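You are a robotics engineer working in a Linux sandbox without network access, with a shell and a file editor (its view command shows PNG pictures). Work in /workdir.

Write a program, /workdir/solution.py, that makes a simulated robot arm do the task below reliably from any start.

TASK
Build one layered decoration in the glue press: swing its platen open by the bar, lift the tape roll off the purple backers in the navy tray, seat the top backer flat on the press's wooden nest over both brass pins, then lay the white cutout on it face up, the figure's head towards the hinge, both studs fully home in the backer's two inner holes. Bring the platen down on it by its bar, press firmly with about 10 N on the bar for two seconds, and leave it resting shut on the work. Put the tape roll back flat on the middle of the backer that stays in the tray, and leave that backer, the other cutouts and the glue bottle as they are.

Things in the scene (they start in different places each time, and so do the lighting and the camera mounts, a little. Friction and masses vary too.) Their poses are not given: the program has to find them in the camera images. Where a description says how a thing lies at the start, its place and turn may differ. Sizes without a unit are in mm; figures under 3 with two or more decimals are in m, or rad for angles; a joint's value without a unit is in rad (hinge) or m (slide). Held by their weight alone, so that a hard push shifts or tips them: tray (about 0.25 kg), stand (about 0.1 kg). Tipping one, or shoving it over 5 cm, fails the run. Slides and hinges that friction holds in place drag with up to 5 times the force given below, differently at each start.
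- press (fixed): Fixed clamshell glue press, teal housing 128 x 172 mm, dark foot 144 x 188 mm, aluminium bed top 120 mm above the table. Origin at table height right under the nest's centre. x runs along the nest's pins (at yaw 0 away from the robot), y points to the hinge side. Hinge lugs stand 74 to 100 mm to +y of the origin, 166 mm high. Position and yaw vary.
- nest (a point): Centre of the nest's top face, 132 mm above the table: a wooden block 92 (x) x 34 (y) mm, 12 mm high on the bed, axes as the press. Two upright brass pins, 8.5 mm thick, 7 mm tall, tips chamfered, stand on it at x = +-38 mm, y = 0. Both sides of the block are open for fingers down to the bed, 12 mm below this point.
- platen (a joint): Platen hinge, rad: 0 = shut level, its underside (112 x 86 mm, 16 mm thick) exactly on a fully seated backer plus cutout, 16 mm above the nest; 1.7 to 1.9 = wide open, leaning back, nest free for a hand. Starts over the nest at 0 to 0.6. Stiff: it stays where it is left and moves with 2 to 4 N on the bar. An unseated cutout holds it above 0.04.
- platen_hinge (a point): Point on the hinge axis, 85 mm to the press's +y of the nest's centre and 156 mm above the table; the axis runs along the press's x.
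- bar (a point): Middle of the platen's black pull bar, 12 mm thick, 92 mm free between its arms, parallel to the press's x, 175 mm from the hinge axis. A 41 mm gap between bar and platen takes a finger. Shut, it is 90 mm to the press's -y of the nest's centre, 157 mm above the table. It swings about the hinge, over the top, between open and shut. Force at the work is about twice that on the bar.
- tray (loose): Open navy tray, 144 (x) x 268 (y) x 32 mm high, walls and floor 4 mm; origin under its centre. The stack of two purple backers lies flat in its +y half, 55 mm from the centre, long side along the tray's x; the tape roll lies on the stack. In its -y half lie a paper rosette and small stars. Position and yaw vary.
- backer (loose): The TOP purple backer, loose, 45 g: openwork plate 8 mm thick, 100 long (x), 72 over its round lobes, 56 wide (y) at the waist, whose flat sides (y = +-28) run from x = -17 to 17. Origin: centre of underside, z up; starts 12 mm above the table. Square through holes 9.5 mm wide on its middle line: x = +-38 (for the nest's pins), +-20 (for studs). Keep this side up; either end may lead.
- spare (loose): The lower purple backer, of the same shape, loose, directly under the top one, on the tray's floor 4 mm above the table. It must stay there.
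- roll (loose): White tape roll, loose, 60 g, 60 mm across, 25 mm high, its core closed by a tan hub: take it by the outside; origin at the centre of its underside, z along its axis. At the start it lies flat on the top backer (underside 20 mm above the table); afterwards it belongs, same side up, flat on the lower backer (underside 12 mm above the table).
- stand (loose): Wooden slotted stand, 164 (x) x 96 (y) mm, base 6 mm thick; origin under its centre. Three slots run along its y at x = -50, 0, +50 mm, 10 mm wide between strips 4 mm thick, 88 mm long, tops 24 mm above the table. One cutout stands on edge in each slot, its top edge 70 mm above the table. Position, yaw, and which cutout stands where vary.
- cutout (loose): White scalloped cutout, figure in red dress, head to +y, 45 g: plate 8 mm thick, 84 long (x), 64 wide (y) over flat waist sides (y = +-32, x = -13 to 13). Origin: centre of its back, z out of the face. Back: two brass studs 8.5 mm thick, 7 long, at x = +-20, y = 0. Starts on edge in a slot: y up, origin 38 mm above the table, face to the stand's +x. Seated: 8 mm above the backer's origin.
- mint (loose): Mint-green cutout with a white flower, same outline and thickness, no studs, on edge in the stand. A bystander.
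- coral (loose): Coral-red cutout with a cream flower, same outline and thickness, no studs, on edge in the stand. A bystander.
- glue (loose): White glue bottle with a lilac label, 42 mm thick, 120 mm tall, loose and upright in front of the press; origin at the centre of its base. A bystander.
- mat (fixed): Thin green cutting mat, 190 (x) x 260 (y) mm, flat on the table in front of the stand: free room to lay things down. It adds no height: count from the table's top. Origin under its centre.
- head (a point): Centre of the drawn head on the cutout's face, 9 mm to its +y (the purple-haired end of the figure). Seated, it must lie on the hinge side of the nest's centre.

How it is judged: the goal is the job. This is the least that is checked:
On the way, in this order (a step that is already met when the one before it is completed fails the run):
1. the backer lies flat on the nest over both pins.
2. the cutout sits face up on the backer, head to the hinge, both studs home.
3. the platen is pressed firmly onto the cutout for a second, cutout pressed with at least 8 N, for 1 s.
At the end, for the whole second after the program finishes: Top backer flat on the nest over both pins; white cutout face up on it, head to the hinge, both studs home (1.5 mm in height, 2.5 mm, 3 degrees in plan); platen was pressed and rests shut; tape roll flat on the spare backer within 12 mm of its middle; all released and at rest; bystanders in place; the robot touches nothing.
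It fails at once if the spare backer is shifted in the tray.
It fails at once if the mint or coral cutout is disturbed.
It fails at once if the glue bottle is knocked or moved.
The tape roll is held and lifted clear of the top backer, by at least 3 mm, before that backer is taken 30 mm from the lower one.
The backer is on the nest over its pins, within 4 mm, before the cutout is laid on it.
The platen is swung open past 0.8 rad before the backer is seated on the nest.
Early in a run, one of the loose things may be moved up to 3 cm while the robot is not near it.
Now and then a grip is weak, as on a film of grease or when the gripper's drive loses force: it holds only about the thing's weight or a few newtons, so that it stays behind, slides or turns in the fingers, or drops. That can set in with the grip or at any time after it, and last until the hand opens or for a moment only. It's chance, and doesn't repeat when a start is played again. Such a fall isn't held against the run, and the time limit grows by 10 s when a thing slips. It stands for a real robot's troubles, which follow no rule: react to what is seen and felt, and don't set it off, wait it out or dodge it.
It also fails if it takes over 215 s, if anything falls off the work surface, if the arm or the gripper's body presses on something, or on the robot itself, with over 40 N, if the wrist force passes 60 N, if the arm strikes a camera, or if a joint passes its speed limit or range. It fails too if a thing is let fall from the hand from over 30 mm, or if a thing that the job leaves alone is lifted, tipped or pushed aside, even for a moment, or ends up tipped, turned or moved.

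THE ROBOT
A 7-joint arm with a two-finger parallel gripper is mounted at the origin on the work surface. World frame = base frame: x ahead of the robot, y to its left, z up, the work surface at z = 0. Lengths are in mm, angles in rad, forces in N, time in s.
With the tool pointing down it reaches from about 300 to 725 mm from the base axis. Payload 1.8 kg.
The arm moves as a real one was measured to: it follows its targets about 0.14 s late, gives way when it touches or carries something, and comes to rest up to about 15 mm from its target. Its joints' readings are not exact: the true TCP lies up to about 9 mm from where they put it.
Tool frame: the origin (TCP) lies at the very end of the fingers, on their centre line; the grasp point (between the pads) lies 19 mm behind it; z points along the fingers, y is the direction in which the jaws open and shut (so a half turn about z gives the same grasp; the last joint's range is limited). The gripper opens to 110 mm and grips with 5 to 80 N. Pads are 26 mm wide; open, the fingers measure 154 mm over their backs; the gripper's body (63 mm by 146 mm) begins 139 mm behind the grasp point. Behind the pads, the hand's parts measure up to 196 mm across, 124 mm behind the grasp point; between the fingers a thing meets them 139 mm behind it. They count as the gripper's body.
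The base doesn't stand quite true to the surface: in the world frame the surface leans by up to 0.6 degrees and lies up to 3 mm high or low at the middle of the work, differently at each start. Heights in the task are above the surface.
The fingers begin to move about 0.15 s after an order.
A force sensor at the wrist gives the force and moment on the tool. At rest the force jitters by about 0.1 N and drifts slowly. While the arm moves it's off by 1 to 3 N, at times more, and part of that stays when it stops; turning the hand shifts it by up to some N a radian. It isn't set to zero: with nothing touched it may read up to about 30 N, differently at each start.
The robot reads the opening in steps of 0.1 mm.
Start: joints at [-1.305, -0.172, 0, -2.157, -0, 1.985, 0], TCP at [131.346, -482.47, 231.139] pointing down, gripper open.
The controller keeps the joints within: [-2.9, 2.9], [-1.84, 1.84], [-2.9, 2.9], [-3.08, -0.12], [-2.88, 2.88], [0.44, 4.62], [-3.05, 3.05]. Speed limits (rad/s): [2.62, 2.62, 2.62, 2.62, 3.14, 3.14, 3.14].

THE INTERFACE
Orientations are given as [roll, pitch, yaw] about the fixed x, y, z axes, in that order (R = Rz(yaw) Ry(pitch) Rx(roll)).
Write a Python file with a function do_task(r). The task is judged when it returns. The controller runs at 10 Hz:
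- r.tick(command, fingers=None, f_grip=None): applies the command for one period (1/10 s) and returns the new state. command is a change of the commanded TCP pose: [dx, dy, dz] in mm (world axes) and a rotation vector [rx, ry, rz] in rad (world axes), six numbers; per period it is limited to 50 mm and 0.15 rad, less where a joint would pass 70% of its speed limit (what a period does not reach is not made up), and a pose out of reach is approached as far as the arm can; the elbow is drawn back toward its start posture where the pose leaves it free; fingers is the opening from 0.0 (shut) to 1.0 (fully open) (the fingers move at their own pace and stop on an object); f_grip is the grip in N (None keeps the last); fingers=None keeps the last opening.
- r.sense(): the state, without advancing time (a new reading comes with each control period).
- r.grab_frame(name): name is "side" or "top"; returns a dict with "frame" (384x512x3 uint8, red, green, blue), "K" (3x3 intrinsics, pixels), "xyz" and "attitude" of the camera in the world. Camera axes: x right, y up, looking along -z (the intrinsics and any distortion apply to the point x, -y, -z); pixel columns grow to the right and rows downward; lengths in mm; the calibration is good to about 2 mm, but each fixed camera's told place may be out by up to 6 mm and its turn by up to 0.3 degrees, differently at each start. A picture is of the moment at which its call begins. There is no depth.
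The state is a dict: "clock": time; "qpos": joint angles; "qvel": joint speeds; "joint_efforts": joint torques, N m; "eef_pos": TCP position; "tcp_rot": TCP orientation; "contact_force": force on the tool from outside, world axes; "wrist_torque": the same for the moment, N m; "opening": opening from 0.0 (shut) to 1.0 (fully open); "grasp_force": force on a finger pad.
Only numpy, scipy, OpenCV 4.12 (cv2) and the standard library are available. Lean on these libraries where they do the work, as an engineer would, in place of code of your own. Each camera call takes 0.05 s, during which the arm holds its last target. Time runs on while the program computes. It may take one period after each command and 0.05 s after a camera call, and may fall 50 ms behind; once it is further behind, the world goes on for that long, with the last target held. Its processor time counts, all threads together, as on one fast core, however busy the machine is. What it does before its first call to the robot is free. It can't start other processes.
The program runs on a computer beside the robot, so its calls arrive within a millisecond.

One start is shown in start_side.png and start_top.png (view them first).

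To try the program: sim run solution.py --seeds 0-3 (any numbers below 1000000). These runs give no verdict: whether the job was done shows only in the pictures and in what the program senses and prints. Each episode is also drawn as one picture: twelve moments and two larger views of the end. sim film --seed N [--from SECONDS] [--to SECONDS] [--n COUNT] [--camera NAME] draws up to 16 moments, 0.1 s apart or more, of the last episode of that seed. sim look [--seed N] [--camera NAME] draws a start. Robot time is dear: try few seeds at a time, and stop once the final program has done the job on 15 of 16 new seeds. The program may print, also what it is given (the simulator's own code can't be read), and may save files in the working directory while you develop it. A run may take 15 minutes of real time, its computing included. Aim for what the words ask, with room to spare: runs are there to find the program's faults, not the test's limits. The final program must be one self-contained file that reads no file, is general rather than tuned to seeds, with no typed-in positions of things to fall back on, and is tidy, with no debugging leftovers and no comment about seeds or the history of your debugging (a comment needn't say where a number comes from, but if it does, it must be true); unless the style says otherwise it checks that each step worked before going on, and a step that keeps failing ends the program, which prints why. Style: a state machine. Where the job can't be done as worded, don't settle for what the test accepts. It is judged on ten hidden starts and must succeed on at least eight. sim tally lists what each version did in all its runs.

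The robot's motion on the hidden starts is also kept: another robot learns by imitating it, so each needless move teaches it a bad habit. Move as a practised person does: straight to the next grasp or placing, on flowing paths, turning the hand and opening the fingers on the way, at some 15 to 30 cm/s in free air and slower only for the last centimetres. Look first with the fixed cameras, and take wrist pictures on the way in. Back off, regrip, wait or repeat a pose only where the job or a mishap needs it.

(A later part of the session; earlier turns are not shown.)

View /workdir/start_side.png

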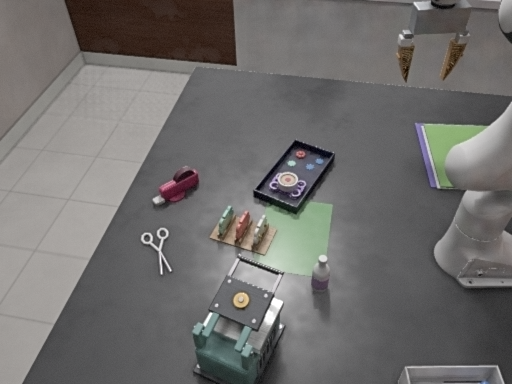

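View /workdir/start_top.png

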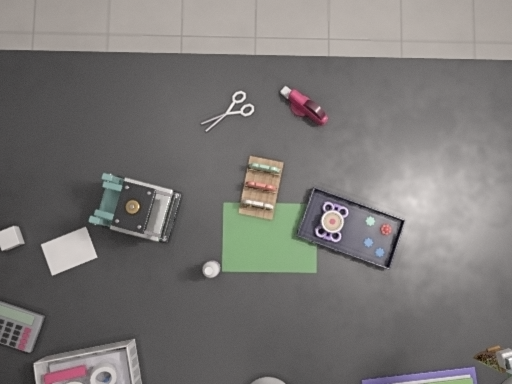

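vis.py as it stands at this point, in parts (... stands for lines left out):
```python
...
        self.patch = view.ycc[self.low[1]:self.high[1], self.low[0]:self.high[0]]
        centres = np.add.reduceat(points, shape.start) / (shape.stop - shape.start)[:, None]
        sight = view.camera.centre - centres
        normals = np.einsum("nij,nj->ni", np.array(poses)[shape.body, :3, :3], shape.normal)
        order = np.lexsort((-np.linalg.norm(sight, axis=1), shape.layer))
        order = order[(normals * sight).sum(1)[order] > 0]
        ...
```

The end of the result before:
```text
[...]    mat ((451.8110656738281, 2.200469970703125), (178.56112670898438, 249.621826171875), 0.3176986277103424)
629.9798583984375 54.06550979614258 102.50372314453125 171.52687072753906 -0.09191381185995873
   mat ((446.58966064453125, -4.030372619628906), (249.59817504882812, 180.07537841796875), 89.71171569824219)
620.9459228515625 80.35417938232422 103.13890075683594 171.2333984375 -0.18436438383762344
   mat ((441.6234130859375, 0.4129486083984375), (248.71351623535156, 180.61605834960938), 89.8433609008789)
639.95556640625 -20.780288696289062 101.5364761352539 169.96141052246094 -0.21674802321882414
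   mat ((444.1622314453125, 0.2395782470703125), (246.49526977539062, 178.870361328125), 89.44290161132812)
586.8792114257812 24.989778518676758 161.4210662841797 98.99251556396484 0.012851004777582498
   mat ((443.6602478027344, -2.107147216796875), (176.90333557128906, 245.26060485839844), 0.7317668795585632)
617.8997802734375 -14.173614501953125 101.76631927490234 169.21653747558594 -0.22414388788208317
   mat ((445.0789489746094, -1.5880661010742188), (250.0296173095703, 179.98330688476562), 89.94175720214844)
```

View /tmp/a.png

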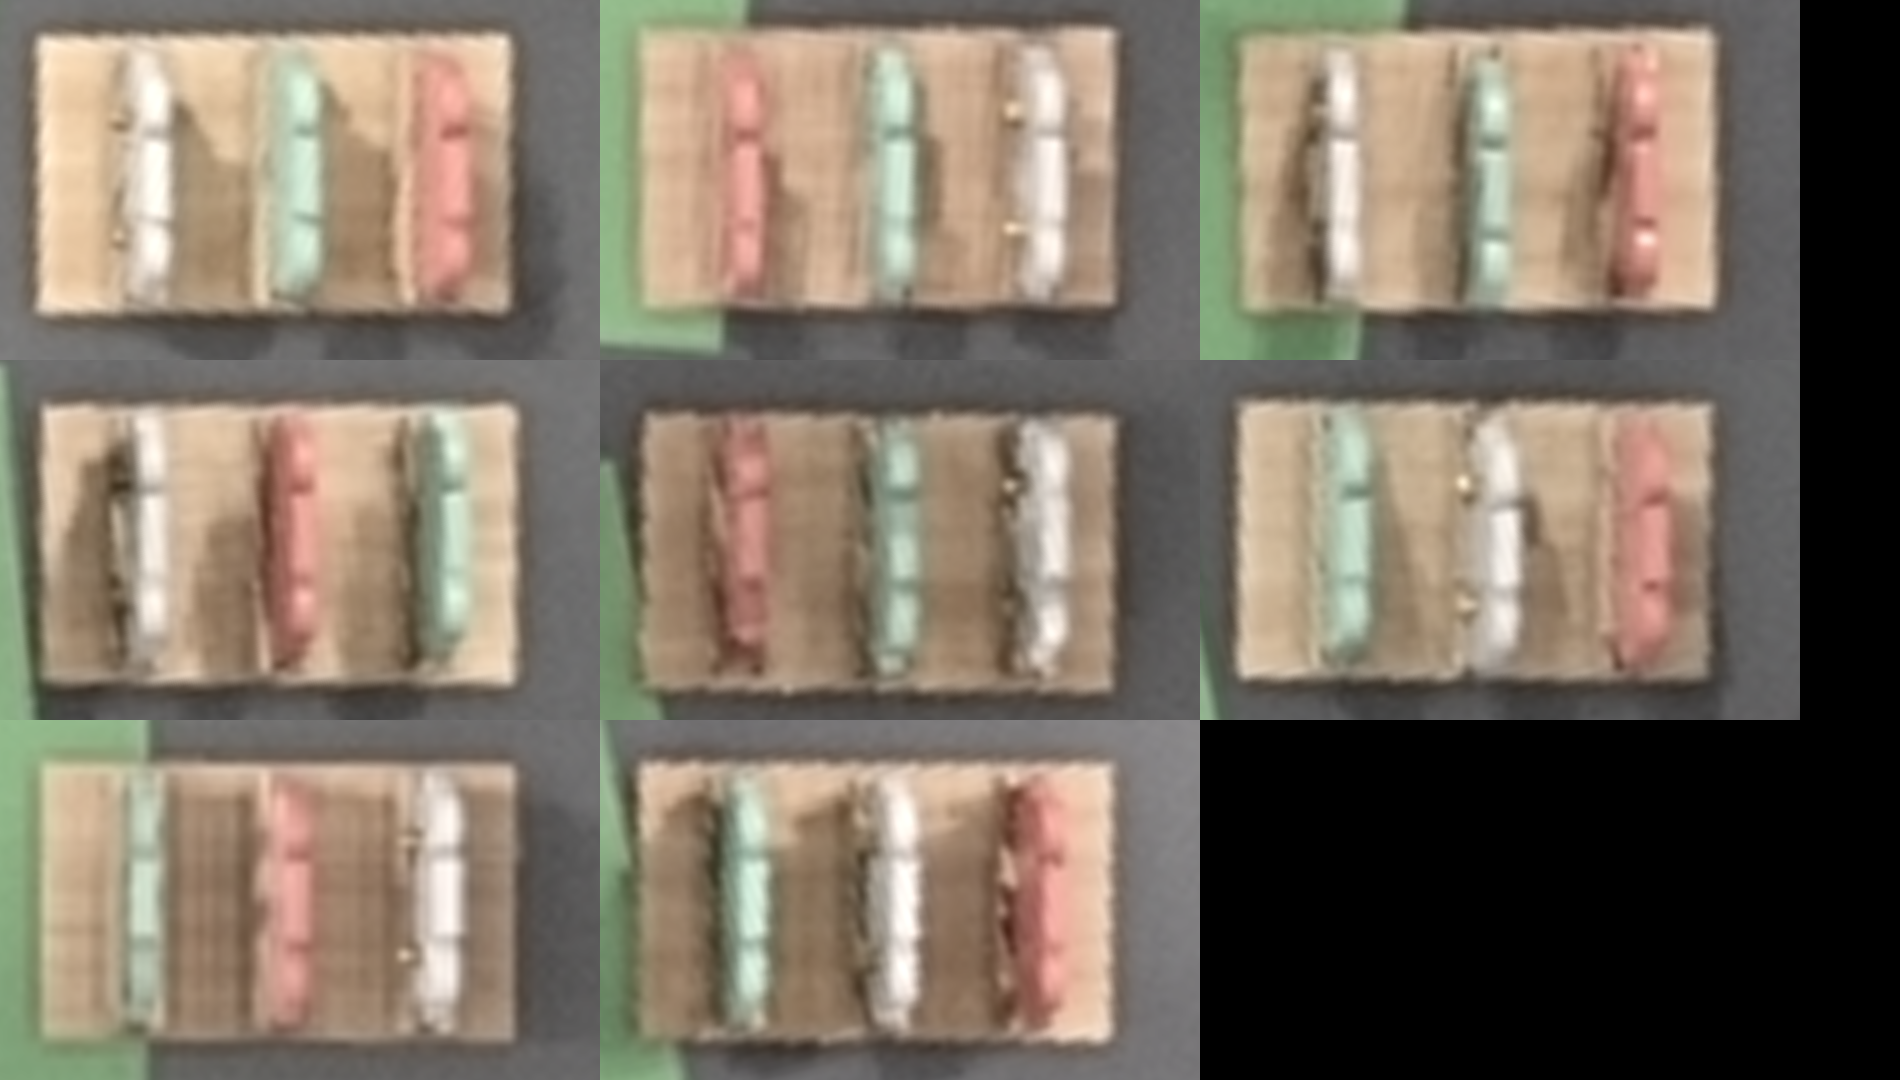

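```bash
cd /workdir; mkdir -p src; cp vis.py src/1_vis.py; cat > src/0_head.py <<'E'
"""Builds one layered decoration in the glue press.

The job is a state machine (class Job). All poses are in the table's frame, in mm and rad. Things are
found by drawing simple solid models over the two fixed cameras' pictures. A Kalman filter ties the
cameras, the joint readings and the table together from sightings of the fingers and from touches.
"""
E
cat > src/2_models.py <<'E'


# ---------------------------------------------------------------- the things

HINGE = np.array([0, 85, 156])
BAR_RADIUS = 175
NEST_TOP, PIN, PLATE = 132, 7, 8
ON_EDGE = np.array([[0, 0, 1], [1, 0, 0], [0, 1, 0.0]])
DOWN = rot(x=np.pi)


def add_hand(shape, first, layer):
    """Far finger, near finger and the gripper's body, from body number `first` on."""
    profile = np.array([(0, 0), (0, -135), (12.5, -135), (12.5, -120), (39, -120), (34, -70), (2, 0)])
    for body, level in ((first, layer[0]), (first + 1, layer[1])):
        shape.prism(profile, -13, 13, "finger", level, body, frame(rotation=ON_EDGE))
        shape.box(-13, 13, 35, 39, -83.5, -79.5, "rib", level + 0.2, body, wall="rib")
        shape.box(-14.5, 14.5, 12.5, 43, -144, -120, "clamp", level + 1, body)
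        shape.box(-13, 13, 12.5, 41, -158, -144, "blind", level + 1.6, body)
    shape.box(-27, 27, -74, 74, -230, -157, "blind", layer[1] + 3, first + 2)


def hand_poses(tcp, opening, camera):
    fingers = [tcp @ flat(0, 0, 0, turn) @ frame((0, opening / 2, 0)) for turn in (0, np.pi)]
    return sorted(fingers, key=lambda pose: -np.linalg.norm(pose[:3, 3] - camera.centre)) + [tcp]


def add_backer(shape, body, layer):
    shape.box(-17, 17, -28, 28, 0, PLATE, "plate", layer, body, wall="plate")
    for end in (-1, 1):
        shape.prism(rectangle(end * 17, end * 50, -9, 9), 0, PLATE, "plate", layer, body, wall="plate",
                    hole=rectangle(end * 33, end * 43, -5, 5))
        for side in (-1, 1):
            shape.prism(circle(end * 34, side * 20, 16.2, 12), 0, PLATE, "lobe", layer + 0.1, body, wall="lobe",
                        hole=circle(end * 34, side * 20, 9.5, 10))


def add_roll(shape, body, layer):
    shape.prism(circle(0, 0, 30.2, 20), 0, 25, "roll", layer, body, wall="roll")
    shape.prism(circle(0, 0, 24.8, 20), 25, 25, "hub", layer + 1, body)
    shape.prism(circle(0, 0, 7.7), 25, 25, "dot", layer + 2, body)


def scalloped():
    quarter = np.array([(42, 4), (37, 11), (36, 20), (31, 27), (22, 28), (14, 24), (13, 32)])
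    half = np.vstack([quarter, quarter[::-1] * (-1, 1)])
    return np.vstack([half, -half])


def make_hand():
    shape = Shape()
    add_hand(shape, 0, (0, 2))
    return shape.done()


def make_press(with_platen):
    shape = Shape()
    shape.box(-62, 62, -66, 104, 60, 112, "blind", 0)
    shape.box(-61, 61, 40, 104, 112, 112, "housing", 1)
    shape.box(-67, 67, -64, 59, 112, 120, "bed", 2)
    shape.box(-46, 46, -17, 17, 120, NEST_TOP, "nest", 3)
    for side in (-1, 1):
        shape.box(side * 46.7, side * 61.3, 74, 100, 112, 166, "lug", 4)
        shape.box(side * 28.3, side * 43, -42, 7, -8, 8, "arm", 4, 1)
        shape.box(side * 46, side * 54, -BAR_RADIUS, -128, -3, 5, "rod", 5, 1)
        for y in (-114, -56):
            shape.prism(circle(side * 42, y, 4, 8), 10, 10, "screw", 8, 1)
    shape.box(-56, 56, -128, -42, -8, 8, "platen", 6, 1)
    shape.prism(circle(0, 0, 6, 8), -54, 54, "bar", 7, 1, frame((0, -BAR_RADIUS, 1), rot(y=np.pi / 2)), wall="bar")
    shape.prism(circle(0, -85, 16.8), 8, 13.3, "boss", 8, 1, wall="boss")
    shape.prism(circle(0, -85, 5, 8), 16, 16, "nut", 9, 1)
    return shape.done()


def make_backers(count, with_roll=False):
    shape = Shape()
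    for body in range(count):
        add_backer(shape, body, 2 * body)
    if with_roll:
        add_roll(shape, count, 2 * count)
    return shape.done()


def make_roll():
    shape = Shape()
    add_roll(shape, 0, 0)
    return shape.done()


def make_stand():
    """Body 0 is the stand, bodies 1 to 3 the cutouts from the farthest slot to the nearest."""
    shape = Shape()
    shape.box(-82, 82, -48, 48, 0, 6, "base", 0)
    for body, x in enumerate((50, 0, -50), 1):
        shape.box(x + 5, x + 9, -44, 44, 6, 24, "strip", 3 * body)
        shape.prism(scalloped(), 0, PLATE, "cutout", 3 * body + 1, body, wall="cutout")
        shape.box(x - 9, x - 5, -44, 44, 6, 24, "strip", 3 * body + 2)
    return shape.done()


def make_cutout():
    shape = Shape()
    shape.prism(scalloped(), 0, PLATE, "cutout", 0, wall="cutout")
    return shape.done()


HAND, PRESS, STAND, ROLL, CUTOUT = make_hand(), make_press(True), make_stand(), make_roll(), make_cutout()
BACKER, STACK, STACK_AND_ROLL = make_backers(1), make_backers(2), make_backers(2, True)


def platen_pose(press, angle):
    return press @ frame(HINGE, rot(x=-angle))


def bar_point(press, angle):
    return apply(platen_pose(press, angle), (0, -BAR_RADIUS, 1))
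E
cat > src/3_arm.py <<'E'


# ---------------------------------------------------------------- the arm

# Modified Denavit-Hartenberg rows (a, d, alpha), and the flange and the TCP along the last axis.
LINKS = [(0, 333, 0), (0, 0, -np.pi / 2), (0, 316, np.pi / 2), (82.5, 0, np.pi / 2),
         (-82.5, 384, -np.pi / 2), (0, 0, np.pi / 2), (88, 0, np.pi / 2)]
LINK_POSES = [frame((a, 0, 0), rot(x=alpha)) @ frame((0, 0, d)) for a, d, alpha in LINKS]
FLANGE, TOOL = 107, 348.3
# Rough masses (kg) and centres (m) of the links, the last with the hand.
MASSES = np.array([5.0, 0.65, 3.2, 3.6, 1.2, 1.7, 1.9])
CENTRES = np.array([(0, 0, -0.05), (0, -0.03, 0), (0.028, 0.039, -0.067), (-0.053, 0.104, 0.027),
                    (-0.012, 0.041, -0.038), (0.06, -0.014, -0.01), (0, 0, 0.13)])
# The joint controller's springs and dampers and the joints' friction, fitted to logged motion (SI units).
JOINT_SPRING, TASK_SPRING = np.diag([40, 30, 50, 25, 35, 25, 10.0]), np.diag([400] * 3 + [15] * 3)
JOINT_DAMPER, TASK_DAMPER = np.diag([4, 6, 5, 5, 3, 2, 1.0]), np.diag([37] * 3 + [2] * 3)
FRICTION = np.array([0.8, 1.25, 0.72, 0.88, 0.75, 0.34, 0.4])
TORQUE_BIAS = np.array([-0.1, -1.14, -0.05, 0.44, 0, 0, 0.1])
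ELBOW_PULL = 0.07
PERIOD = 0.1
METRES = np.array([1e-3] * 3 + [1] * 3)


def joint_frames(q):
    poses = [np.eye(4)]
    for link, angle in zip(LINK_POSES, q):
        poses.append(poses[-1] @ link @ flat(0, 0, 0, angle))
    return np.array(poses[1:])


def jacobian_at(frames, length):
    """In SI units, for the point `length` mm along the last joint's axis."""
    axes, origins = frames[:, :3, 2], frames[:, :3, 3]
    return np.c_[np.cross(axes, origins[-1] + length * axes[-1] - origins) / 1000, axes].T


def inertia(frames):
    axes, origins = frames[:, :3, 2], frames[:, :3, 3] / 1000
    centres = origins + np.einsum("nij,nj->ni", frames[:, :3, :3], CENTRES)
    levers = np.cross(axes, centres[:, None] - origins) * np.tri(7)[..., None]
    return np.einsum("n,nik,njk->ij", MASSES, levers, levers) + 0.05 * np.eye(7)


def between(a, b):
    """The shift and the rotation vector that take pose a to pose b, in world axes."""
    return np.r_[b[:3, 3] - a[:3, 3], rotvec(b[:3, :3] @ a[:3, :3].T)]


def moved(pose, change):
    return frame(pose[:3, 3] + change[:3], rot(*change[3:]) @ pose[:3, :3])


def raised(pose, height):
    return frame(pose[:3, 3] + (0, 0, height), pose[:3, :3])


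def upright(position, yaw, tilt=0.0):
    """A hand pose pointing down; a positive tilt swings the fingertips towards the yawed +y."""
    return frame(position, rot(z=yaw) @ rot(x=tilt) @ DOWN)


def ease(share):
    share = min(max(share, 0.0), 1.0)
    return share * share * (3 - 2 * share)


class Calibration:
    """Kalman filter over the errors of both cameras, the joints and the table, and the things' places."""
    CAMERAS = {"top": slice(0, 6), "side": slice(6, 12)}
    JOINTS, TABLE = slice(12, 19), slice(19, 22)
    THINGS = {name: slice(22 + 2 * i, 24 + 2 * i)
              for i, name in enumerate(("press", "roll", "backer", "stand", "cutout"))}

    def __init__(self):
        self.spread = np.r_[([3] * 3 + [0.0025] * 3) * 2, [0.004] * 7, 1.8, 0.005, 0.005, [30] * 10]
        self.x, self.P = np.zeros(len(self.spread)), np.diag(self.spread ** 2)
        self.told, self.yaws = {}, {}

    def table(self, x):
        height, roll, pitch = x[self.TABLE]
        return frame((500, 0, height), rot(roll, pitch)) @ frame((-500, 0, 0))

    def camera(self, name, x=None):
        x = self.x if x is None else x
        K, pose = self.told[name]
        return Camera(K, self.table(x) @ moved(pose, x[self.CAMERAS[name]]))

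    def tcp(self, q, x=None):
        x = self.x if x is None else x
        return self.table(x) @ joint_frames(q + x[self.JOINTS])[-1] @ frame((0, 0, TOOL))

    def pose(self, thing, z=0.0):
        return flat(*self.x[self.THINGS[thing]], z, self.yaws[thing])

    def forget(self, thing, position, yaw):
        part = self.THINGS[thing]
        self.P[part], self.P[:, part] = 0, 0
        self.P[part, part] = np.diag(self.spread[part] ** 2)
        self.x[part], self.yaws[thing] = position[:2], yaw

    def update(self, error, noise, gate=4.5):
        """Takes in a measurement that says error(x) = 0, unless it is too unlikely."""
        residual = np.atleast_1d(error(self.x))
        H = np.array([(error(self.x + step) - residual) / step.sum() for step in np.diag(self.spread / 10)]).T
        S = H @ self.P @ H.T + np.diag(np.square(noise))
        print("  update", np.round(residual, 2), np.sqrt(np.diag(S)).round(2))  # DEV
        if residual @ np.linalg.solve(S, residual) > gate ** 2:
            return False
        gain = self.P @ H.T @ np.linalg.inv(S)
        self.x, self.P = self.x - gain @ residual, self.P - gain @ H @ self.P
        return True

    def saw_thing(self, thing, view, point):
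        pixel, part = view.camera.project(point), self.THINGS[thing]
        return self.update(lambda x: self.camera(view.name, x).project((*x[part], point[2])) - pixel,
                           (0.5, 0.5) if view.name == "top" else (0.25, 0.4))

    def saw_hand(self, q, view, tcp):
        middle = (0, 0, -70)
        pixel = view.camera.project(apply(tcp, middle))
        self.P[self.JOINTS, self.JOINTS] += np.eye(7) * 0.0004 ** 2
        return self.update(lambda x: self.camera("side", x).project(apply(self.tcp(q, x), middle)) - pixel, (0.25, 0.35))

    def touched(self, q, height):
        return self.update(lambda x: self.tcp(q, x)[2, 3:] - height, (0.4,))


class Arm:
    """Follows overlapping smooth strokes, making up for the arm's lag, softness and joint friction."""

    def __init__(self, robot, calibration):
        self.robot, self.calibration = robot, calibration
        self.state = robot.sense()
        self.reading = joint_frames(self.state["qpos"])[-1] @ frame((0, 0, TOOL))
        self.sent = self.base = self.goal = self.reading
        self.strokes, self.time = [], 0.0
        self.correction = np.zeros(6)
        self.integral, self.friction = TORQUE_BIAS.copy(), np.zeros(7)
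        self.push, self.yielding = np.zeros(3), np.zeros((6, 6))
        self.jaws, self.squeeze = 110.0, 30.0

    @property
    def q(self):
        return np.array(self.state["qpos"])

    @property
    def pose(self):
        return moved(self.reading, self.correction)

    @property
    def force(self):
        return np.array(self.state["contact_force"])

    @property
    def opening(self):
        return 110 * self.state["opening"]

    @property
    def remaining(self):
        return max([start + duration - self.time for start, duration, _ in self.strokes], default=0.0)

    def reference(self, time):
        pose = self.base
        for start, duration, path in self.strokes:
            pose = moved(pose, path(min(max((time - start) / duration, 0.0), 1.0)))
        return pose

    def add(self, path, duration, overlap=0.0):
        """Queues path(share), a change of pose, to begin `overlap` seconds before the strokes so far end."""
        self.strokes.append((self.time + max(self.remaining - overlap, 0.0), duration, path))
        self.goal = moved(self.goal, path(1.0))

    def stroke(self, goal, overlap=0.0, speed=220, least=0.0):
        change = between(self.goal, goal)
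        duration = max(np.linalg.norm(change[:3]) / speed + 0.35, np.linalg.norm(change[3:]) / 0.85 + 0.2, least)
        self.add(lambda share: change * ease(share), duration, overlap)
        return duration

    def halt(self, pose=None):
        self.base = self.goal = self.pose if pose is None else pose
        self.strokes = []

    def run(self, until_left=0.0):
        while self.remaining > until_left + 0.03:
            self.tick()

    def wait(self, seconds):
        for _ in range(round(seconds / PERIOD)):
            self.tick()

    def tick(self):
        q, frames = self.q, joint_frames(self.q)
        tool, flange = jacobian_at(frames, TOOL), jacobian_at(frames, FLANGE)
        spring = JOINT_SPRING + flange.T @ TASK_SPRING @ flange
        damper = JOINT_DAMPER + flange.T @ TASK_DAMPER @ flange
        inverse = np.linalg.pinv(tool)
        before, now, soon, later = (self.reference(self.time + k * PERIOD) for k in (-1, 0, 1, 2))
        drift = -ELBOW_PULL * q[2] * (np.eye(7) - inverse @ tool)[:, 2]
        last, first, second = (inverse @ (between(a, b) * METRES) + drift
                               for a, b in ((before, now), (now, soon), (soon, later)))
        step = 0.17 * first + 0.83 * second
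        error = inverse @ (np.eye(6) - self.yielding) @ (between(self.pose, now) * METRES)
        beyond = np.sign(error) * np.maximum(abs(error) - 0.00017, 0) * (0.17, 1, 0.17, 1, 1, 1, 1)
        self.friction = np.clip(self.friction + step / 0.001 + beyond / 0.003, -1, 1)
        self.integral = self.integral + 0.22 * spring @ error
        speed_error = (last + first) / (2 * PERIOD) - self.state["qvel"]
        torque = (damper @ (step / PERIOD + 0.2 * speed_error) + inertia(frames) @ (second - first) / PERIOD ** 2
                  + FRICTION * self.friction + self.integral + 0.45 * spring @ error + tool[:3].T @ self.push)
        lead = tool @ (np.linalg.solve(spring, torque) + 0.33 * second) / METRES
        command = between(self.sent, moved(moved(soon, -self.correction), lead))
        command /= max(1.0, np.linalg.norm(command[:3]) / 49, np.linalg.norm(command[3:]) / 0.148)
        self.sent = moved(self.sent, command)
        clock = self.state["clock"]
        self.state = self.robot.tick(command, fingers=self.jaws / 110, f_grip=self.squeeze)
        self.time += min(self.state["clock"] - clock, 1.5 * PERIOD)
        self.reading = joint_frames(self.q)[-1] @ frame((0, 0, TOOL))
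        self.correction += 0.45 * (between(self.reading, self.calibration.tcp(self.q)) - self.correction)
        while self.strokes and sum(self.strokes[0][:2]) < self.time - PERIOD:
            self.base = moved(self.base, self.strokes.pop(0)[2](1.0))
        DEV.tick(self)  # DEV
E
cat > src/4_job.py <<'E'


# ---------------------------------------------------------------- finding things

class Mishap(Exception):
    """A step went wrong; `resume` names the state to go on from."""

    def __init__(self, reason, resume):
        super().__init__(reason)
        self.resume = resume


def blobs(binary, least):
    """Pixel lists of the connected regions, largest first."""
    _, labels, stats, _ = cv2.connectedComponentsWithStats(binary)
    return [np.argwhere(labels == i)[:, ::-1] for i in 1 + np.argsort(-stats[1:, 4]) if stats[i, 4] >= least]


def footprint(view, pixels, z):
    """Pose (x along the longer side) and size of the least rectangle around pixels that lie at height z."""
    hull = cv2.convexHull(pixels.astype(np.int32))[:, 0]
    centre, size, angle = cv2.minAreaRect(np.float32([view.camera.on_plane(pixel, z)[:2] for pixel in hull]))
    return flat(*centre, 0, wrap(np.radians(angle) + np.pi / 2 * (size[0] < size[1]), np.pi)), sorted(size)[::-1]


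def sample(image, pixels):
    pixels = np.clip(np.round(pixels).astype(int), 0, (511, 383))
    return image[pixels[..., 1], pixels[..., 0]]


def purple(view):
    r, g, b = cv2.split(cv2.GaussianBlur(view.rgb, (0, 0), 0.8).astype(np.float32))
    return np.clip((np.minimum(r, b) - g - 4) / (0.06 * b + 3), 0, 1)


def best_match(view, feature, shape, z, yaws, near=None, radius=60, avoid=None):
    """Slides the shape's outline over a feature map; returns its best level pose and score (1 is perfect)."""
    camera = view.camera
    home = camera.on_plane((256, 192), z) if near is None else np.array([*near[:2], z])
    allowed = np.full(feature.shape, near is None, np.uint8)
    for point, size, value in ((near, radius, 1), (avoid, 30, 0)):
        if point is not None:
            cv2.circle(allowed, camera.project((*point[:2], z)).astype(int), int(size / 2.7), value, -1)
    x0, y0, width, height = cv2.boundingRect(allowed)
    window = np.pad(feature, 40)[y0:y0 + height + 80, x0:x0 + width + 80]
    anchor = camera.project(home)
    best = (-np.inf, None)
    for yaw in yaws:
        corners = np.round((camera.project(shape.placed([flat(*home, yaw)])) - anchor + 40) * 16).astype(np.int32)
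        template = np.zeros((81, 81), np.float32)
        for start, stop in zip(shape.start[shape.normal[:, 2] > 0], shape.stop[shape.normal[:, 2] > 0]):
            cv2.fillPoly(template, [corners[start:stop]], 1.0, shift=4)
        score = cv2.matchTemplate(window, 2 * template - cv2.dilate(template, np.ones((7, 7))), cv2.TM_CCORR)
        _, top, _, (u, v) = cv2.minMaxLoc(score, allowed[y0:y0 + height, x0:x0 + width])
        if top / template.sum() > best[0]:
            best = top / template.sum(), flat(*camera.on_plane((x0 + u, y0 + v), z), yaw)
    return best[1], best[0]


def nudged(pose, x):
    """The pose shifted by x[0], x[1] and turned about the vertical by x[2]."""
    return frame(pose[:3, 3] + (x[0], x[1], 0), rot(z=x[2]) @ pose[:3, :3])


ALL_TURNS = np.arange(-np.pi / 2, np.pi / 2, 0.15)
PLANAR = (1, 1, 0.02)


class Scene:
    """What the cameras show."""

    def __init__(self, robot, calibration, arm):
        self.robot, self.known, self.arm = robot, calibration, arm
        self.platen = None

    def look(self, *names):
        views = []
        for name in names or ("side", "top"):
            shot = self.robot.grab_frame(name)
            attitude = Rotation.from_euler("xyz", shot["attitude"]).as_matrix()
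            self.known.told[name] = np.array(shot["K"]), frame(shot["xyz"], attitude)
            views.append(View(name, np.ascontiguousarray(shot["frame"]), self.known.camera(name)))
            DEV.view(views[-1], self)  # DEV
        return views

    def record(self, thing, sightings, height):
        """Files a thing's poses as fitted in each view; `height` is where on it the fit is centred."""
        yaws = [wrap(yaw_of(pose) - yaw_of(sightings[0][1])) for _, pose in sightings]
        weights = [3 if view.name == "top" else 1 for view, _ in sightings]
        self.known.forget(thing, sightings[0][1][:3, 3], yaw_of(sightings[0][1]) + np.average(yaws, weights=weights))
        print(thing, [(view.name, pose[:3, 3].round(1), round(yaw_of(pose), 3)) for view, pose in sightings])  # DEV
        for view, pose in sightings:
            self.known.saw_thing(thing, view, pose[:3, 3] + (0, 0, height))

    def find_press(self, views):
        """Starts from the brass boss, and the turn and platen angle that best explain the screws and lugs."""
        screws = [(x, y, 10) for x in (-42, 42) for y in (-114, -56)]
        clues = []
        for view in views:
            teal = mask(view, "teal")
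            housing = blobs(teal, 150)
            discs = [blob for blob in blobs(mask(view, "wood"), 40) if np.ptp(blob, axis=0).max() < 24]
            if not housing or not discs:
                raise Mishap("the press is not in sight", "survey")
            boss = min(discs, key=lambda blob: np.linalg.norm(blob.mean(0) - housing[0].mean(0))
                       + 3 * np.ptp(np.ptp(blob, axis=0)))
            dots = cv2.morphologyEx(view.ycc[..., 0], cv2.MORPH_TOPHAT, np.ones((7, 7)))
            clues.append(((boss.min(0) + boss.max(0)) / 2, cv2.GaussianBlur(dots, (0, 0), 1.2), teal * 30.0))
        guesses = []
        for yaw in np.arange(-0.8, 0.8, 0.06):
            for angle in np.arange(0, 0.65, 0.1):
                press = flat(0, 0, 0, yaw)
                platen = platen_pose(press, angle)
                centre = apply(platen, (0, -85, 13))
                points = np.vstack([apply(platen, screws), apply(press, [(54, 87, 166), (-54, 87, 166)])])
                score, places = 0, []
                for view, (boss, dots, teal) in zip(views, clues):
                    places.append(view.camera.on_plane(boss, centre[2]) - centre)
                    pixels = view.camera.project(points + places[-1])
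                    score += sample(dots, pixels[:4]).sum() + sample(teal, pixels[4:]).sum()
                guesses.append((score, *places[0][:2], *places[1][:2], yaw, angle))
        self.fit_press(views, max(guesses)[1:], True)

    def fit_press(self, views, start, record):
        def place(x, view):
            press = flat(*(x[:2] if view.name == "side" else x[2:4]), 0, x[4])
            return [press, platen_pose(press, x[5])]

        x, overlays = fit(views, PRESS, place, start, (1, 1, 1, 1, 0.015, 0.015))
        DEV.show(overlays, place, x)  # DEV
        self.platen = x[5]
        if record:
            self.record("press", [(view, place(x, view)[0]) for view in views], 150)

    def find_stack(self, views, with_roll):
        top = views[1]
        near = self.known.pose("backer")[:3, 3] if "backer" in self.known.yaws else None
        guess, score = best_match(top, purple(top), BACKER, 12, ALL_TURNS, near)
        print("stack", score)  # DEV
        if score < 0.2:
            raise Mishap("the backers are not in sight", "survey")

        def place(x, _):
            backer = nudged(guess, x)
            return [raised(backer, -PLATE), backer] + [nudged(raised(guess, PLATE), (*x[3:], 0))] * with_roll

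        backers, rolls = [], []
        for view in views:
            start, steps = [0, 0, 0], list(PLANAR)
            if with_roll:
                dots = [view.camera.on_plane(blob.mean(0), 45) - guess[:3, 3] for blob in blobs(mask(view, "red"), 3)]
                dot = min((d[:2] for d in dots), key=np.linalg.norm, default=(99, 99))
                start, steps = start + list(dot if np.linalg.norm(dot) < 35 else (0, 0)), steps + [1, 1]
            x, overlays = fit([view], STACK_AND_ROLL if with_roll else STACK, place, start, steps)
            DEV.show(overlays, place, x)  # DEV
            backers.append((view, place(x, view)[1]))
            rolls.append((view, place(x, view)[-1]))
        self.record("backer", backers, PLATE)
        if with_roll:
            self.record("roll", rolls, 20)

    def find_stand(self, views):
        top = views[1]
        wood = blobs(cv2.morphologyEx(mask(top, "wood"), cv2.MORPH_CLOSE, np.ones((7, 7))), 800)
        if not wood:
            raise Mishap("the stand is not in sight", "survey")
        guess = footprint(top, wood[0], 6)[0]
        slots = (50, 0, -50)

        def place(x, _):
            stand = nudged(guess, x)
            return [stand] + [stand @ frame((slot - 4 + shift, 0, 38), ON_EDGE) for slot, shift in zip(slots, x[3:])]

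        fits = [(view, *fit([view], STAND, place, np.zeros(6), (*PLANAR, 1, 1, 1))) for view in views]
        for view, x, overlays in fits:  # DEV
            DEV.show(overlays, place, x)  # DEV
        edges = [apply(pose, [(x, 30, 4) for x in range(-10, 11, 4)]) for pose in place(fits[1][1], top)[1:]]
        colours = [np.median(sample(top.ycc, top.camera.project(edge)), 0) for edge in edges]
        self.slot = int(np.argmin([np.hypot(*(colour[1:] - 256)) for colour in colours]))
        print("slots", colours, [x[3:].round(1) for _, x, _ in fits])  # DEV
        self.record("stand", [(view, place(x, view)[0]) for view, x, _ in fits], 30)
        self.record("cutout", [(view, place(x, view)[0] @ frame((slots[self.slot] + x[3 + self.slot], 0, 0)))
                               for view, x, _ in fits], 50)

    def find_room(self, views):
        """The mat, and the glue bottle, which is the round white thing whose side shows a lilac label."""
        side, top = views
        mats = [footprint(top, blob, 0) for blob in blobs(mask(top, "green"), 1500)]
        if not mats:
            raise Mishap("the mat is not in sight", "survey")
        self.mat = min(mats, key=lambda mat: abs(mat[1][0] - 255) + abs(mat[1][1] - 185))[0]
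        self.find_glue(views)

    def find_glue(self, views):
        side, top = views
        grey = top.ycc[..., 0] - np.abs(top.ycc[..., 1:] - 256).sum(-1)
        grid = np.array([(x, y) for x in range(-200, 201, 5) for y in range(-260, 261, 5)]) + self.mat[:2, 3]
        grid = np.vstack([grid, grid[:, ::-1] - self.mat[1::-1, 3] + self.mat[:2, 3]])

        def at(view, image, z):
            return sample(image, view.camera.project(np.c_[grid, np.full(len(grid), z)]))

        round_white = cv2.blur(grey, (11, 11)) - cv2.blur(grey, (27, 27))
        cap = cv2.blur(side.ycc[..., 0], (5, 5)) - cv2.blur(side.ycc[..., 0], (21, 21))
        score = (np.maximum(at(top, round_white, 85), 0) * np.maximum(at(side, cap, 115), 0)
                 * (0.05 + at(side, cv2.blur(purple(side), (9, 7)), 20)))
        self.glue = grid[np.argmax(score)]
        print("glue", self.glue, score.max(), "mat", self.mat[:2, 3], yaw_of(self.mat))  # DEV

    def sight_hand(self):
        """Finds the fingers in the side view and corrects the calibration by them."""
        q, opening = self.arm.q, self.arm.opening
        view, = self.look("side")
        tcp = self.known.tcp(q)

        def place(x, _):
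            return hand_poses(frame(tcp[:3, 3] + view.camera.pose[:3, :2] @ x, tcp[:3, :3]), opening, view.camera)

        x, overlays = fit([view], HAND, place, (0, 0), (1, 1))
        DEV.show(overlays, place, x)  # DEV
        print("hand", tcp[:3, 3].round(), x.round(1), overlays[0].weight.mean().round(2))  # DEV
        self.known.saw_hand(q, view, place(x, view)[-1])


# ---------------------------------------------------------------- the job

BAR_TILT = 0.35
WIDE_OPEN = 1.85
LAY_TILT = 0.66
PINCH_DEPTH = 20


def box_distance(points, pose, half):
    local = (np.asarray(points)[..., :2] - pose[:2, 3]) @ pose[:2, :2]
    return np.linalg.norm(np.maximum(abs(local) - half, 0), axis=-1)


class Job:
    def __init__(self, robot):
        self.known = Calibration()
        self.arm = Arm(robot, self.known)
        self.scene = Scene(robot, self.known, self.arm)

    def run(self):
        state = "survey"
        while state:
            print(f"{self.arm.state['clock']:5.1f} s  {state}")
            try:
                state = getattr(self, state)()
            except Mishap as mishap:
                print(f"Giving up in {state}: {mishap}")
                return

    # ------------------------------------------------------------ moves shared by the states

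    def travel(self, goal, height):
        """Rises to `height`, crosses and comes down to the goal, as one rounded path."""
        arm = self.arm
        rise = height - arm.goal[2, 3]
        if rise > 3:
            arm.stroke(raised(arm.goal, rise), overlap=0.25)
        crossing = max(height, goal[2, 3])
        arm.stroke(raised(goal, crossing - goal[2, 3]), overlap=min(0.55 * arm.remaining, 0.55))
        if crossing > goal[2, 3] + 1:
            arm.stroke(goal, overlap=0.45)

    def clench(self, width, squeeze, centring=False):
        """Closes the jaws; tells whether they stopped on something of that width."""
        arm = self.arm
        arm.squeeze, start = squeeze, arm.opening
        if centring:
            arm.yielding = np.diag([1, 1, 1, 0, 0, 0.0])
        for jaws in (min(start, width + 5), width - 2):
            arm.jaws = jaws
            arm.tick()
        arm.jaws = 0
        for _ in range(8):
            before = arm.opening
            arm.tick()
            if abs(arm.opening - before) < 0.15 and arm.opening < start - 1:
                break
        print("clench", arm.opening, arm.state["grasp_force"])  # DEV
        return abs(arm.opening - width) < 2.5

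    def feel_down(self, depth, speed=20, threshold=2.5):
        """Goes on down from the current goal until something is touched."""
        arm = self.arm
        duration = depth / speed
        arm.add(lambda share: np.array([0, 0, -depth * share, 0, 0, 0]), duration, overlap=0.25)
        history = []
        while arm.remaining > 0.03:
            arm.tick()
            history.append((arm.force[2], arm.integral))
            if arm.remaining > duration - 0.1 or len(history) < 3:
                continue
            rise = arm.force[2] - np.median([force for force, _ in history[-8:-2]])
            lag = arm.pose[2, 3] - arm.reference(arm.time)[2, 3]
            if (rise > threshold and lag > 0.3) or rise > 2 * threshold or lag > 4.5:
                self.free_force = arm.force[2] - rise
                arm.integral = history[-3][1]
                arm.halt(raised(arm.reference(arm.time), lag))
                print("touch", arm.pose[:3, 3].round(1), round(rise, 1), round(lag, 1))  # DEV
                return True
        return False

    def swing(self, start, end, depth):
        """Swings the gripped bar about the hinge; returns the hinge's drag as felt at the bar."""
        arm, press = self.arm, self.known.pose("press")
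        sense, rest = np.sign(end - start), self.bar_rest
        origin = bar_point(press, start)
        arm.halt(frame(arm.pose[:3, 3], arm.goal[:3, :3]))
        arm.add(lambda share: np.r_[bar_point(press, start + (end - start) * ease(share)) - origin, 0, 0, 0],
                0.6 + abs(end - start) * BAR_RADIUS / 125)
        effort, drags = 0.0, []
        while arm.remaining > 0.03:
            local = apply(np.linalg.inv(press), apply(arm.pose, (0, 0, -depth))) - HINGE
            platen = platen_pose(press, np.arctan2(local[2], -local[1]))
            radial, tangent, felt = -platen[:3, 1], sense * platen[:3, 2], arm.force - rest
            effort = np.clip(effort + 0.14 * between(arm.pose, arm.reference(arm.time))[:3] @ tangent, -3, 32)
            arm.push = effort * tangent
            give = np.r_[np.clip(0.35 * felt @ radial, -2, 2) * radial, 0, 0, 0]
            arm.base, arm.goal = moved(arm.base, give), moved(arm.goal, give)
            drags.append(-felt @ tangent)
            arm.tick()
            print("  swing", np.round([np.arctan2(local[2], -local[1]), np.hypot(*local[1:]), effort, drags[-1], felt @ radial, arm.opening], 2))  # DEV
            if arm.opening < 8:
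                raise Mishap("the bar slipped out of the fingers", "open_platen")
        return float(np.median(drags[len(drags) // 2:-2]))

    def take_bar(self, depth):
        arm = self.arm

        def grip():
            press = self.known.pose("press")
            return upright(bar_point(press, self.scene.platen), yaw_of(press), BAR_TILT) @ frame((0, 0, depth))

        arm.jaws = 36
        self.travel(grip() @ frame((0, 0, -depth - 28)), arm.goal[2, 3] if self.scene.platen < 1 else 365)
        arm.run(0.2)
        self.scene.sight_hand()
        arm.stroke(grip(), overlap=0.2, speed=90)
        arm.run()
        self.bar_rest = arm.force
        if not self.clench(12, 45, centring=True):
            raise Mishap("missed the bar", "open_platen")

    def let_go_of_bar(self):
        arm = self.arm
        arm.halt(frame(arm.pose[:3, 3], arm.goal[:3, :3]))
        for share in (0.5, 0):
            arm.push = arm.push * share
            arm.tick()
        arm.jaws = 36
        arm.wait(0.3)
        arm.yielding = np.zeros((6, 6))
        arm.halt(frame(arm.pose[:3, 3], arm.goal[:3, :3]))

    def seat(self, target):
        """Lowers the held part over two pins, or its studs into two holes, and pushes it home."""
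        arm = self.arm
        arm.stroke(raised(target, PIN + 5), overlap=0.3, speed=60)
        arm.run(0.3)
        if not self.feel_down(PIN + 12, speed=14):
            raise Mishap("nothing under the part", "")
        first = arm.pose[2, 3]
        arm.yielding = np.diag([1, 1, 1, 0, 0, 1.0])
        arm.push = np.array([0, 0, -7.0])
        for _ in range(8):
            arm.halt(frame((*arm.goal[:2, 3], arm.pose[2, 3]), arm.goal[:3, :3]))
            arm.tick()
            print("  seat", between(target, arm.pose).round(3), arm.force.round(1))  # DEV
        if arm.pose[2, 3] - target[2, 3] > 3.5:
            arm.push = np.array([0, 0, -4.0])
            arm.yielding = np.diag([0, 0, 1, 0, 0, 0.0])
            level, centre = arm.pose[2, 3], arm.goal
            arm.add(lambda s: np.array([6 * s * np.cos(25 * s), 6 * s * np.sin(25 * s), 0, 0, 0, 0]), 9)
            while arm.remaining > 0.03 and arm.pose[2, 3] > level - 2.5:
                arm.tick()
                print("  search", between(target, arm.pose).round(3), arm.force.round(1))  # DEV
            arm.yielding = np.diag([1, 1, 1, 0, 0, 1.0])
            arm.push = np.array([0, 0, -7.0])
            for _ in range(8):
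                arm.halt(frame(arm.pose[:3, 3], arm.goal[:3, :3]))
                arm.tick()
                print("  seat", between(target, arm.pose).round(3), arm.force.round(1))  # DEV
        self.scene.look("side")  # DEV
        self.seated = arm.pose
        arm.push = np.zeros(3)
        arm.halt()
        arm.jaws = arm.opening + 14
        arm.wait(0.3)
        arm.yielding = np.zeros((6, 6))
        arm.halt()

    def clearance(self, points, skip=()):
        """Least plan distance from points to the things that reach up to within 15 mm of them."""
        points = np.asarray(points, float)
        tray = self.spare @ frame((0, -55, 0))
        distances = [(box_distance(points, tray, (80, 140)), 32),
                     (box_distance(points, self.known.pose("stand"), (82, 48)), 70),
                     (box_distance(points, self.known.pose("press") @ frame((0, 22, 0)), (72, 94)), 340),
                     (np.linalg.norm(points[..., :2] - self.scene.glue, axis=-1) - 30, 125)]
        if "roll" not in skip:
            distances.append((np.linalg.norm(points[..., :2] - self.known.pose("roll")[:2, 3], axis=-1) - 30, 25))
        return np.min([np.maximum(distance, points[..., 2] - top) for distance, top in distances], axis=(0, -1))

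    def mat_spots(self, margin):
        return apply(self.scene.mat, [(x, y, 0) for x in np.linspace(margin - 130, 130 - margin, 15)
                                      for y in np.linspace(margin - 95, 95 - margin, 9)])

    # ------------------------------------------------------------ states

    def survey(self):
        views = self.scene.look()
        self.scene.find_press(views)
        self.scene.find_room(views)
        self.scene.find_stack(views, with_roll=True)
        return "open_platen"

    def open_platen(self):
        arm, scene = self.arm, self.scene
        self.take_bar(25)
        self.drag = self.swing(scene.platen, WIDE_OPEN, 25)
        self.let_go_of_bar()
        views = scene.look()
        scene.find_stack(views, with_roll=True)
        scene.find_stand(views)
        arm.stroke(arm.goal @ frame((0, 0, -45)))
        scene.platen = WIDE_OPEN
        return "lift_roll"

    def lift_roll(self):
        arm, scene = self.arm, self.scene
        self.spare = self.known.pose("backer")
        yaw = yaw_of(self.spare) - 1.15
        arm.stroke(upright(self.known.pose("roll", 85)[:3, 3] + (0, 0, 60), yaw), overlap=0.3)
        arm.stroke(raised(arm.goal, -70), overlap=0.6)
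        arm.run(1.5)
        arm.jaws = 80
        arm.run(0.2)
        scene.sight_hand()
        arm.stroke(upright(self.known.pose("roll", 32)[:3, 3], yaw), overlap=0.2, speed=90)
        arm.run(0.3)
        if not self.feel_down(24):
            raise Mishap("did not find the backer under the roll", "")
        self.known.touched(arm.q, 20)
        arm.stroke(upright(self.known.pose("roll", 24)[:3, 3], yaw))
        views = scene.look()
        press = self.known.pose("press")
        scene.fit_press(views, (*press[:2, 3], *press[:2, 3], yaw_of(press), scene.platen), False)
        print("platen", scene.platen)  # DEV
        scene.find_glue(views)
        arm.run()
        if not self.clench(60, 20):
            raise Mishap("missed the roll", "")
        self.roll_depth = arm.pose[2, 3] - 20
        return "park_roll"

    def park_roll(self):
        arm = self.arm
        spots = self.mat_spots(33)
        room = self.clearance(spots[:, None] + np.c_[circle(0, 0, 45), np.zeros(14)], skip=("roll",))
        cost = np.linalg.norm(spots - self.scene.mat[:3, 3], axis=1) * -1 + 0.8 * np.linalg.norm(spots - self.spare[:3, 3], axis=1)
        spot = spots[np.argmin(cost + 20 * np.maximum(25 - room, 0))]
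        yaw = yaw_of(self.spare) - 0.5
        self.travel(upright(spot + (0, 0, self.roll_depth + 9), yaw), self.roll_depth + 52)
        arm.run(0.3)
        if not self.feel_down(18):
            raise Mishap("no table under the roll", "")
        self.known.touched(arm.q, self.roll_depth)
        self.known.forget("roll", arm.pose[:3, 3], 0)
        arm.jaws = 78
        arm.wait(0.3)
        self.scene.find_stack(self.scene.look(), with_roll=False)
        return "pick_backer"

    def pick_backer(self):
        arm = self.arm

        def grip():
            backer = self.known.pose("backer", 14)
            return upright(backer[:3, 3], yaw_of(backer))

        self.travel(raised(grip(), 38), 55)
        arm.run(0.2)
        self.scene.sight_hand()
        arm.jaws = 72
        arm.stroke(grip(), overlap=0.2, speed=60)
        arm.run()
        arm.wait(0.2)
        if not self.clench(56, 45):
            raise Mishap("missed the backer", "")
        self.spare = self.known.pose("backer")
        print("in hand", between(grip(), arm.pose).round(2))  # DEV
        self.held = (self.known.pose("backer")[:3, 3] - arm.pose[:3, 3]) @ arm.pose[:3, 0], arm.pose[2, 3] - 12
        self.scene.look("side")  # DEV
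        arm.stroke(raised(arm.goal, 12), speed=50)
        return "seat_backer"

    def seat_backer(self):
        arm = self.arm

        def target():
            press = self.known.pose("press")
            return upright(apply(press, (-self.held[0], 0, NEST_TOP + self.held[1])), yaw_of(press))

        self.travel(raised(target(), 28), 185)
        arm.run(2.0)  # DEV
        self.scene.look("side")  # DEV
        arm.run(0.2)
        self.scene.sight_hand()
        self.seat(target())
        self.nest = self.seated @ frame((self.held[0], 0, self.held[1]))
        self.nest_q = arm.q
        return "draw_cutout"

    def draw_cutout(self):
        arm = self.arm

        def grip():
            slot = self.known.pose("cutout", 70 - PINCH_DEPTH)
            return upright(slot[:3, 3], yaw_of(slot) + np.pi / 2)

        self.scene.find_stand(self.scene.look())
        self.travel(raised(grip(), PINCH_DEPTH + 22), 175)
        arm.run(1.2)
        arm.jaws = 28
        arm.run(0.2)
        self.scene.sight_hand()
        arm.stroke(grip(), overlap=0.2, speed=60)
        arm.run()
        self.scene.look()  # DEV
        if not self.clench(PLATE, 20):
            raise Mishap("missed the cutout", "")
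        self.reach = arm.pose[2, 3] - 6
        arm.stroke(raised(arm.goal, 30), speed=70)
        return "lay_cutout"

    def lay_cutout(self):
        arm = self.arm
        hand = [(x, y, z) for x in (-30, 30) for y, z in ((-50, 0), (-70, -40), (-90, -80), (-98, -140), (-75, -230))]
        hand += [(x, 0, -z) for x in (-80, 80) for z in (250, 300, 350)]
        plate = [(x, y, 0) for x in (-46, 0, 46) for y in (-15, 32, 80)]
        spots, options = self.mat_spots(35), []
        for turn in np.arange(-0.2, 1.0, 0.15):
            pose = upright((0, 0, 0), turn, -LAY_TILT) @ frame((0, 0, -self.reach))
            points = np.vstack([apply(pose, hand), apply(flat(0, 0, 0, turn), plate)])
            room = self.clearance(spots[:, None] + points)
            wrist = np.linalg.norm((spots + apply(pose, (0, 0, -TOOL)))[:, :2], axis=1)
            cost = (np.linalg.norm(spots - self.known.pose("stand")[:3, 3], axis=1) + 20 * np.maximum(30 - room, 0)
                    + 10 * np.maximum(330 - wrist, 0) + 40 * abs(turn - 0.4))
            best = np.argmin(cost)
            options.append((cost[best], turn, *spots[best], room[best], wrist[best]))
        print("lay", np.round(min(options), 2))  # DEV
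        _, turn, *spot, _, _ = min(options)
        target = upright(spot, turn, -LAY_TILT) @ frame((0, -4, -self.reach))
        self.travel(raised(target, 9), self.reach + 88)
        arm.run(0.3)
        if not self.feel_down(20, threshold=2.0):
            raise Mishap("no table under the cutout", "")
        self.scene.look()  # DEV
        for jaws in np.linspace(14, 98, 8):
            arm.jaws = jaws
            arm.tick()
        arm.wait(0.2)
        self.lying = flat(*spot, turn) @ frame((0, 34, PIN))
        arm.stroke(moved(arm.goal, np.r_[rot(z=turn) @ (0, 22, 22), 0, 0, 0]))
        arm.run()
        top, side = self.scene.look("top", "side")
        x, overlays = fit([top], CUTOUT, lambda x, _: [nudged(self.lying, x)], (0, 0, 0), PLANAR, (2.5, 2.5, 2, 2, 1.5, 1.5, 1, 0.7, 0.7))
        DEV.show(overlays, lambda x, _: [nudged(self.lying, x)], x)  # DEV
        print("lying", x)  # DEV
        self.scene.record("cutout", [(top, nudged(self.lying, x))], PLATE)
        return "pick_cutout"

    def pick_cutout(self):
        arm = self.arm

        def grip():
            cutout = self.known.pose("cutout", PIN + 1)
            return upright(cutout[:3, 3], yaw_of(cutout))

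        arm.stroke(raised(grip(), 35))
        arm.jaws = 84
        arm.run(0.1)
        self.scene.sight_hand()
        arm.stroke(grip(), overlap=0.2, speed=60)
        arm.run()
        arm.wait(0.2)
        if not self.clench(64, 45):
            raise Mishap("missed the cutout", "")
        self.held = (self.known.pose("cutout")[:3, 3] - arm.pose[:3, 3]) @ arm.pose[:3, 0], arm.pose[2, 3] - PIN
        print("in hand", between(grip(), arm.pose).round(2))  # DEV
        self.scene.look("side")  # DEV
        return "seat_cutout"

    def seat_cutout(self):
        arm = self.arm
        target = upright(apply(self.nest, (-self.held[0], 0, -PLATE - self.held[1])), yaw_of(self.nest))
        self.travel(raised(target, 28), 185)
        arm.run(0.2)
        self.scene.look("side")  # DEV
        self.seat(target)
        return "shut_platen"

    def shut_platen(self):
        arm = self.arm
        arm.stroke(raised(arm.goal, 225) , overlap=0.2)
        self.take_bar(19)
        drag = self.swing(self.scene.platen, 0.0, 19)
        print("drag", drag, self.drag)  # DEV
        wanted = max(10.0, drag + 7)
        for _ in range(30):
            arm.halt(frame((*arm.goal[:2, 3], arm.pose[2, 3]), arm.goal[:3, :3]))
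            felt = (arm.force - self.bar_rest)[2]
            arm.push = np.array([0, 0, np.clip(arm.push[2] - np.clip(0.4 * (wanted - felt), -2, 2), -40, 0)])
            arm.tick()
            print("  press", felt.round(1), arm.push.round(1), arm.pose[:3, 3].round(1))  # DEV
        self.let_go_of_bar()
        arm.stroke(arm.goal @ frame((0, 0, -50)))
        return "fetch_roll"

    def fetch_roll(self):
        arm = self.arm
        yaw = yaw_of(self.spare) - 0.5
        self.travel(upright(self.known.pose("roll", 6)[:3, 3], yaw), 170)
        arm.run(1.0)
        arm.jaws = 84
        arm.run()
        if not self.clench(60, 20):
            raise Mishap("missed the roll", "")
        self.roll_depth = arm.pose[2, 3]
        return "return_roll"

    def return_roll(self):
        arm = self.arm
        self.travel(upright(self.spare[:3, 3] + (0, 0, 12 + self.roll_depth + 8), yaw_of(arm.goal)), self.roll_depth + 52)
        arm.run(0.3)
        self.feel_down(16)
        arm.jaws = 78
        arm.wait(0.3)
        arm.stroke(raised(arm.goal, 100))
        arm.run()
        self.scene.look()
        return None


def do_task(r):
    Job(r).run()
E
cat > src/9_dev.py <<'E'


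import pickle, time, traceback
np.set_printoptions(suppress=True, linewidth=200)
class Dev:
    def __init__(s): s.log=[];s.views=[];s.shows=[]
    def tick(s,a): s.log.append(dict(a.state,pose=a.pose,ref=a.reference(a.time),push=a.push.copy(),I=a.integral.copy(),sent=a.sent))
    def view(s,v,sc): s.views.append(dict(name=v.name,rgb=v.rgb,K=v.camera.K,cam=v.camera.pose,told=sc.known.told[v.name],state=sc.arm.state,tcp=sc.known.tcp(sc.arm.q),x=sc.known.x.copy(),yaws=dict(sc.known.yaws),platen=sc.platen))
    def show(s,ov,place,x):
        for o in ov:s.shows.append((o,place(x,o.view),s.log[-1]['clock'] if s.log else 0))
DEV=Dev()
_do=do_task
def do_task(r):
    try:_do(r)
    except Exception: print(traceback.format_exc())
    finally:
        sh=[(t,o.view.rgb[o.low[1]:o.high[1],o.low[0]:o.high[0]],o.labels(p)) for o,p,t in DEV.shows]
        name='/workdir/data/run_%d.pkl'%round(DEV.views[0]['told'][1][0,3]*1000);print('saved',name)
        pickle.dump((DEV.log,DEV.views,sh),open(name,'wb'))
E
cat > build.sh <<'E'
cd /workdir; cat src/[0-8]*.py | grep -v '# DEV$' > solution.py; cat src/*.py > devsol.py
E
cat > go.sh <<'E'
cd /workdir; sh build.sh; mkdir -p logs; sim run devsol.py --seeds $1 > logs/out.txt 2>&1
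python3 - <<'P'
import re,os
t=open('/workdir/logs/out.txt').read()
for m in re.finditer(r'^seed (\d+): .*?(?=^seed \d+: |\Z)',t,re.S|re.M):
    open('/workdir/logs/%s.txt'%m[1],'w').write(m[0]);f=re.search(r'saved (\S+)',m[0])
    if f:os.replace(f[1],'/workdir/data/r%s.pkl'%m[1])
P
E
sh go.sh 0; cat logs/out.txt
```

```text
seed 0: ran (6.66 s, 0.31 s of it while the program computed)
  peaks (forces smoothed over 0.04 s; joint_speed as a share of its limit): {'wrist_N': 5.95, 'joint_speed': 0.19}
  printed:
      0.0 s  survey
    press [('side', array([537.6, 217.7,   0. ]), np.float64(-0.243)), ('top', array([545.5, 217.9,   0. ]), np.float64(-0.243))]
      update [0. 0.] [14.02 11.63]
      update [0.05 3.17] [2.73 2.4 ]
    glue [394.47875977 213.65081787] 3955.9075 mat [449.47875977   3.65081787] 1.5631920697763388
    stack 0.56111956
    backer [('side', array([ 796.6, -129.1,   12. ]), np.float64(0.444)), ('top', array([ 804.4, -122. ,   12. ]), np.float64(0.378))]
      update [1.32 0.34] [10.33  7.21]
      update [ 2.61 -0.27] [1.38 1.  ]
    roll [('side', array([ 802.8, -114.9,   20. ]), np.float64(0.529)), ('top', array([ 796.3, -119.4,   20. ]), np.float64(0.529))]
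      update [ 1.57 -0.8 ] [10.52  7.31]
      update [-3.43 -5.04] [0.99 0.77]
      0.0 s  open_platen
    hand [521. 139. 266.] [ 0.5 -6. ] 0.78
      update [-0.27 -2.97] [1.6  1.98]
    clench 8.429683257918551 45.000816732645035
    Giving up in open_platen: missed the bar
    saved /workdir/data/run_363659.pkl
seed 0 drawn, picture: /workdir/pics/film_10_0.png
1 run
```

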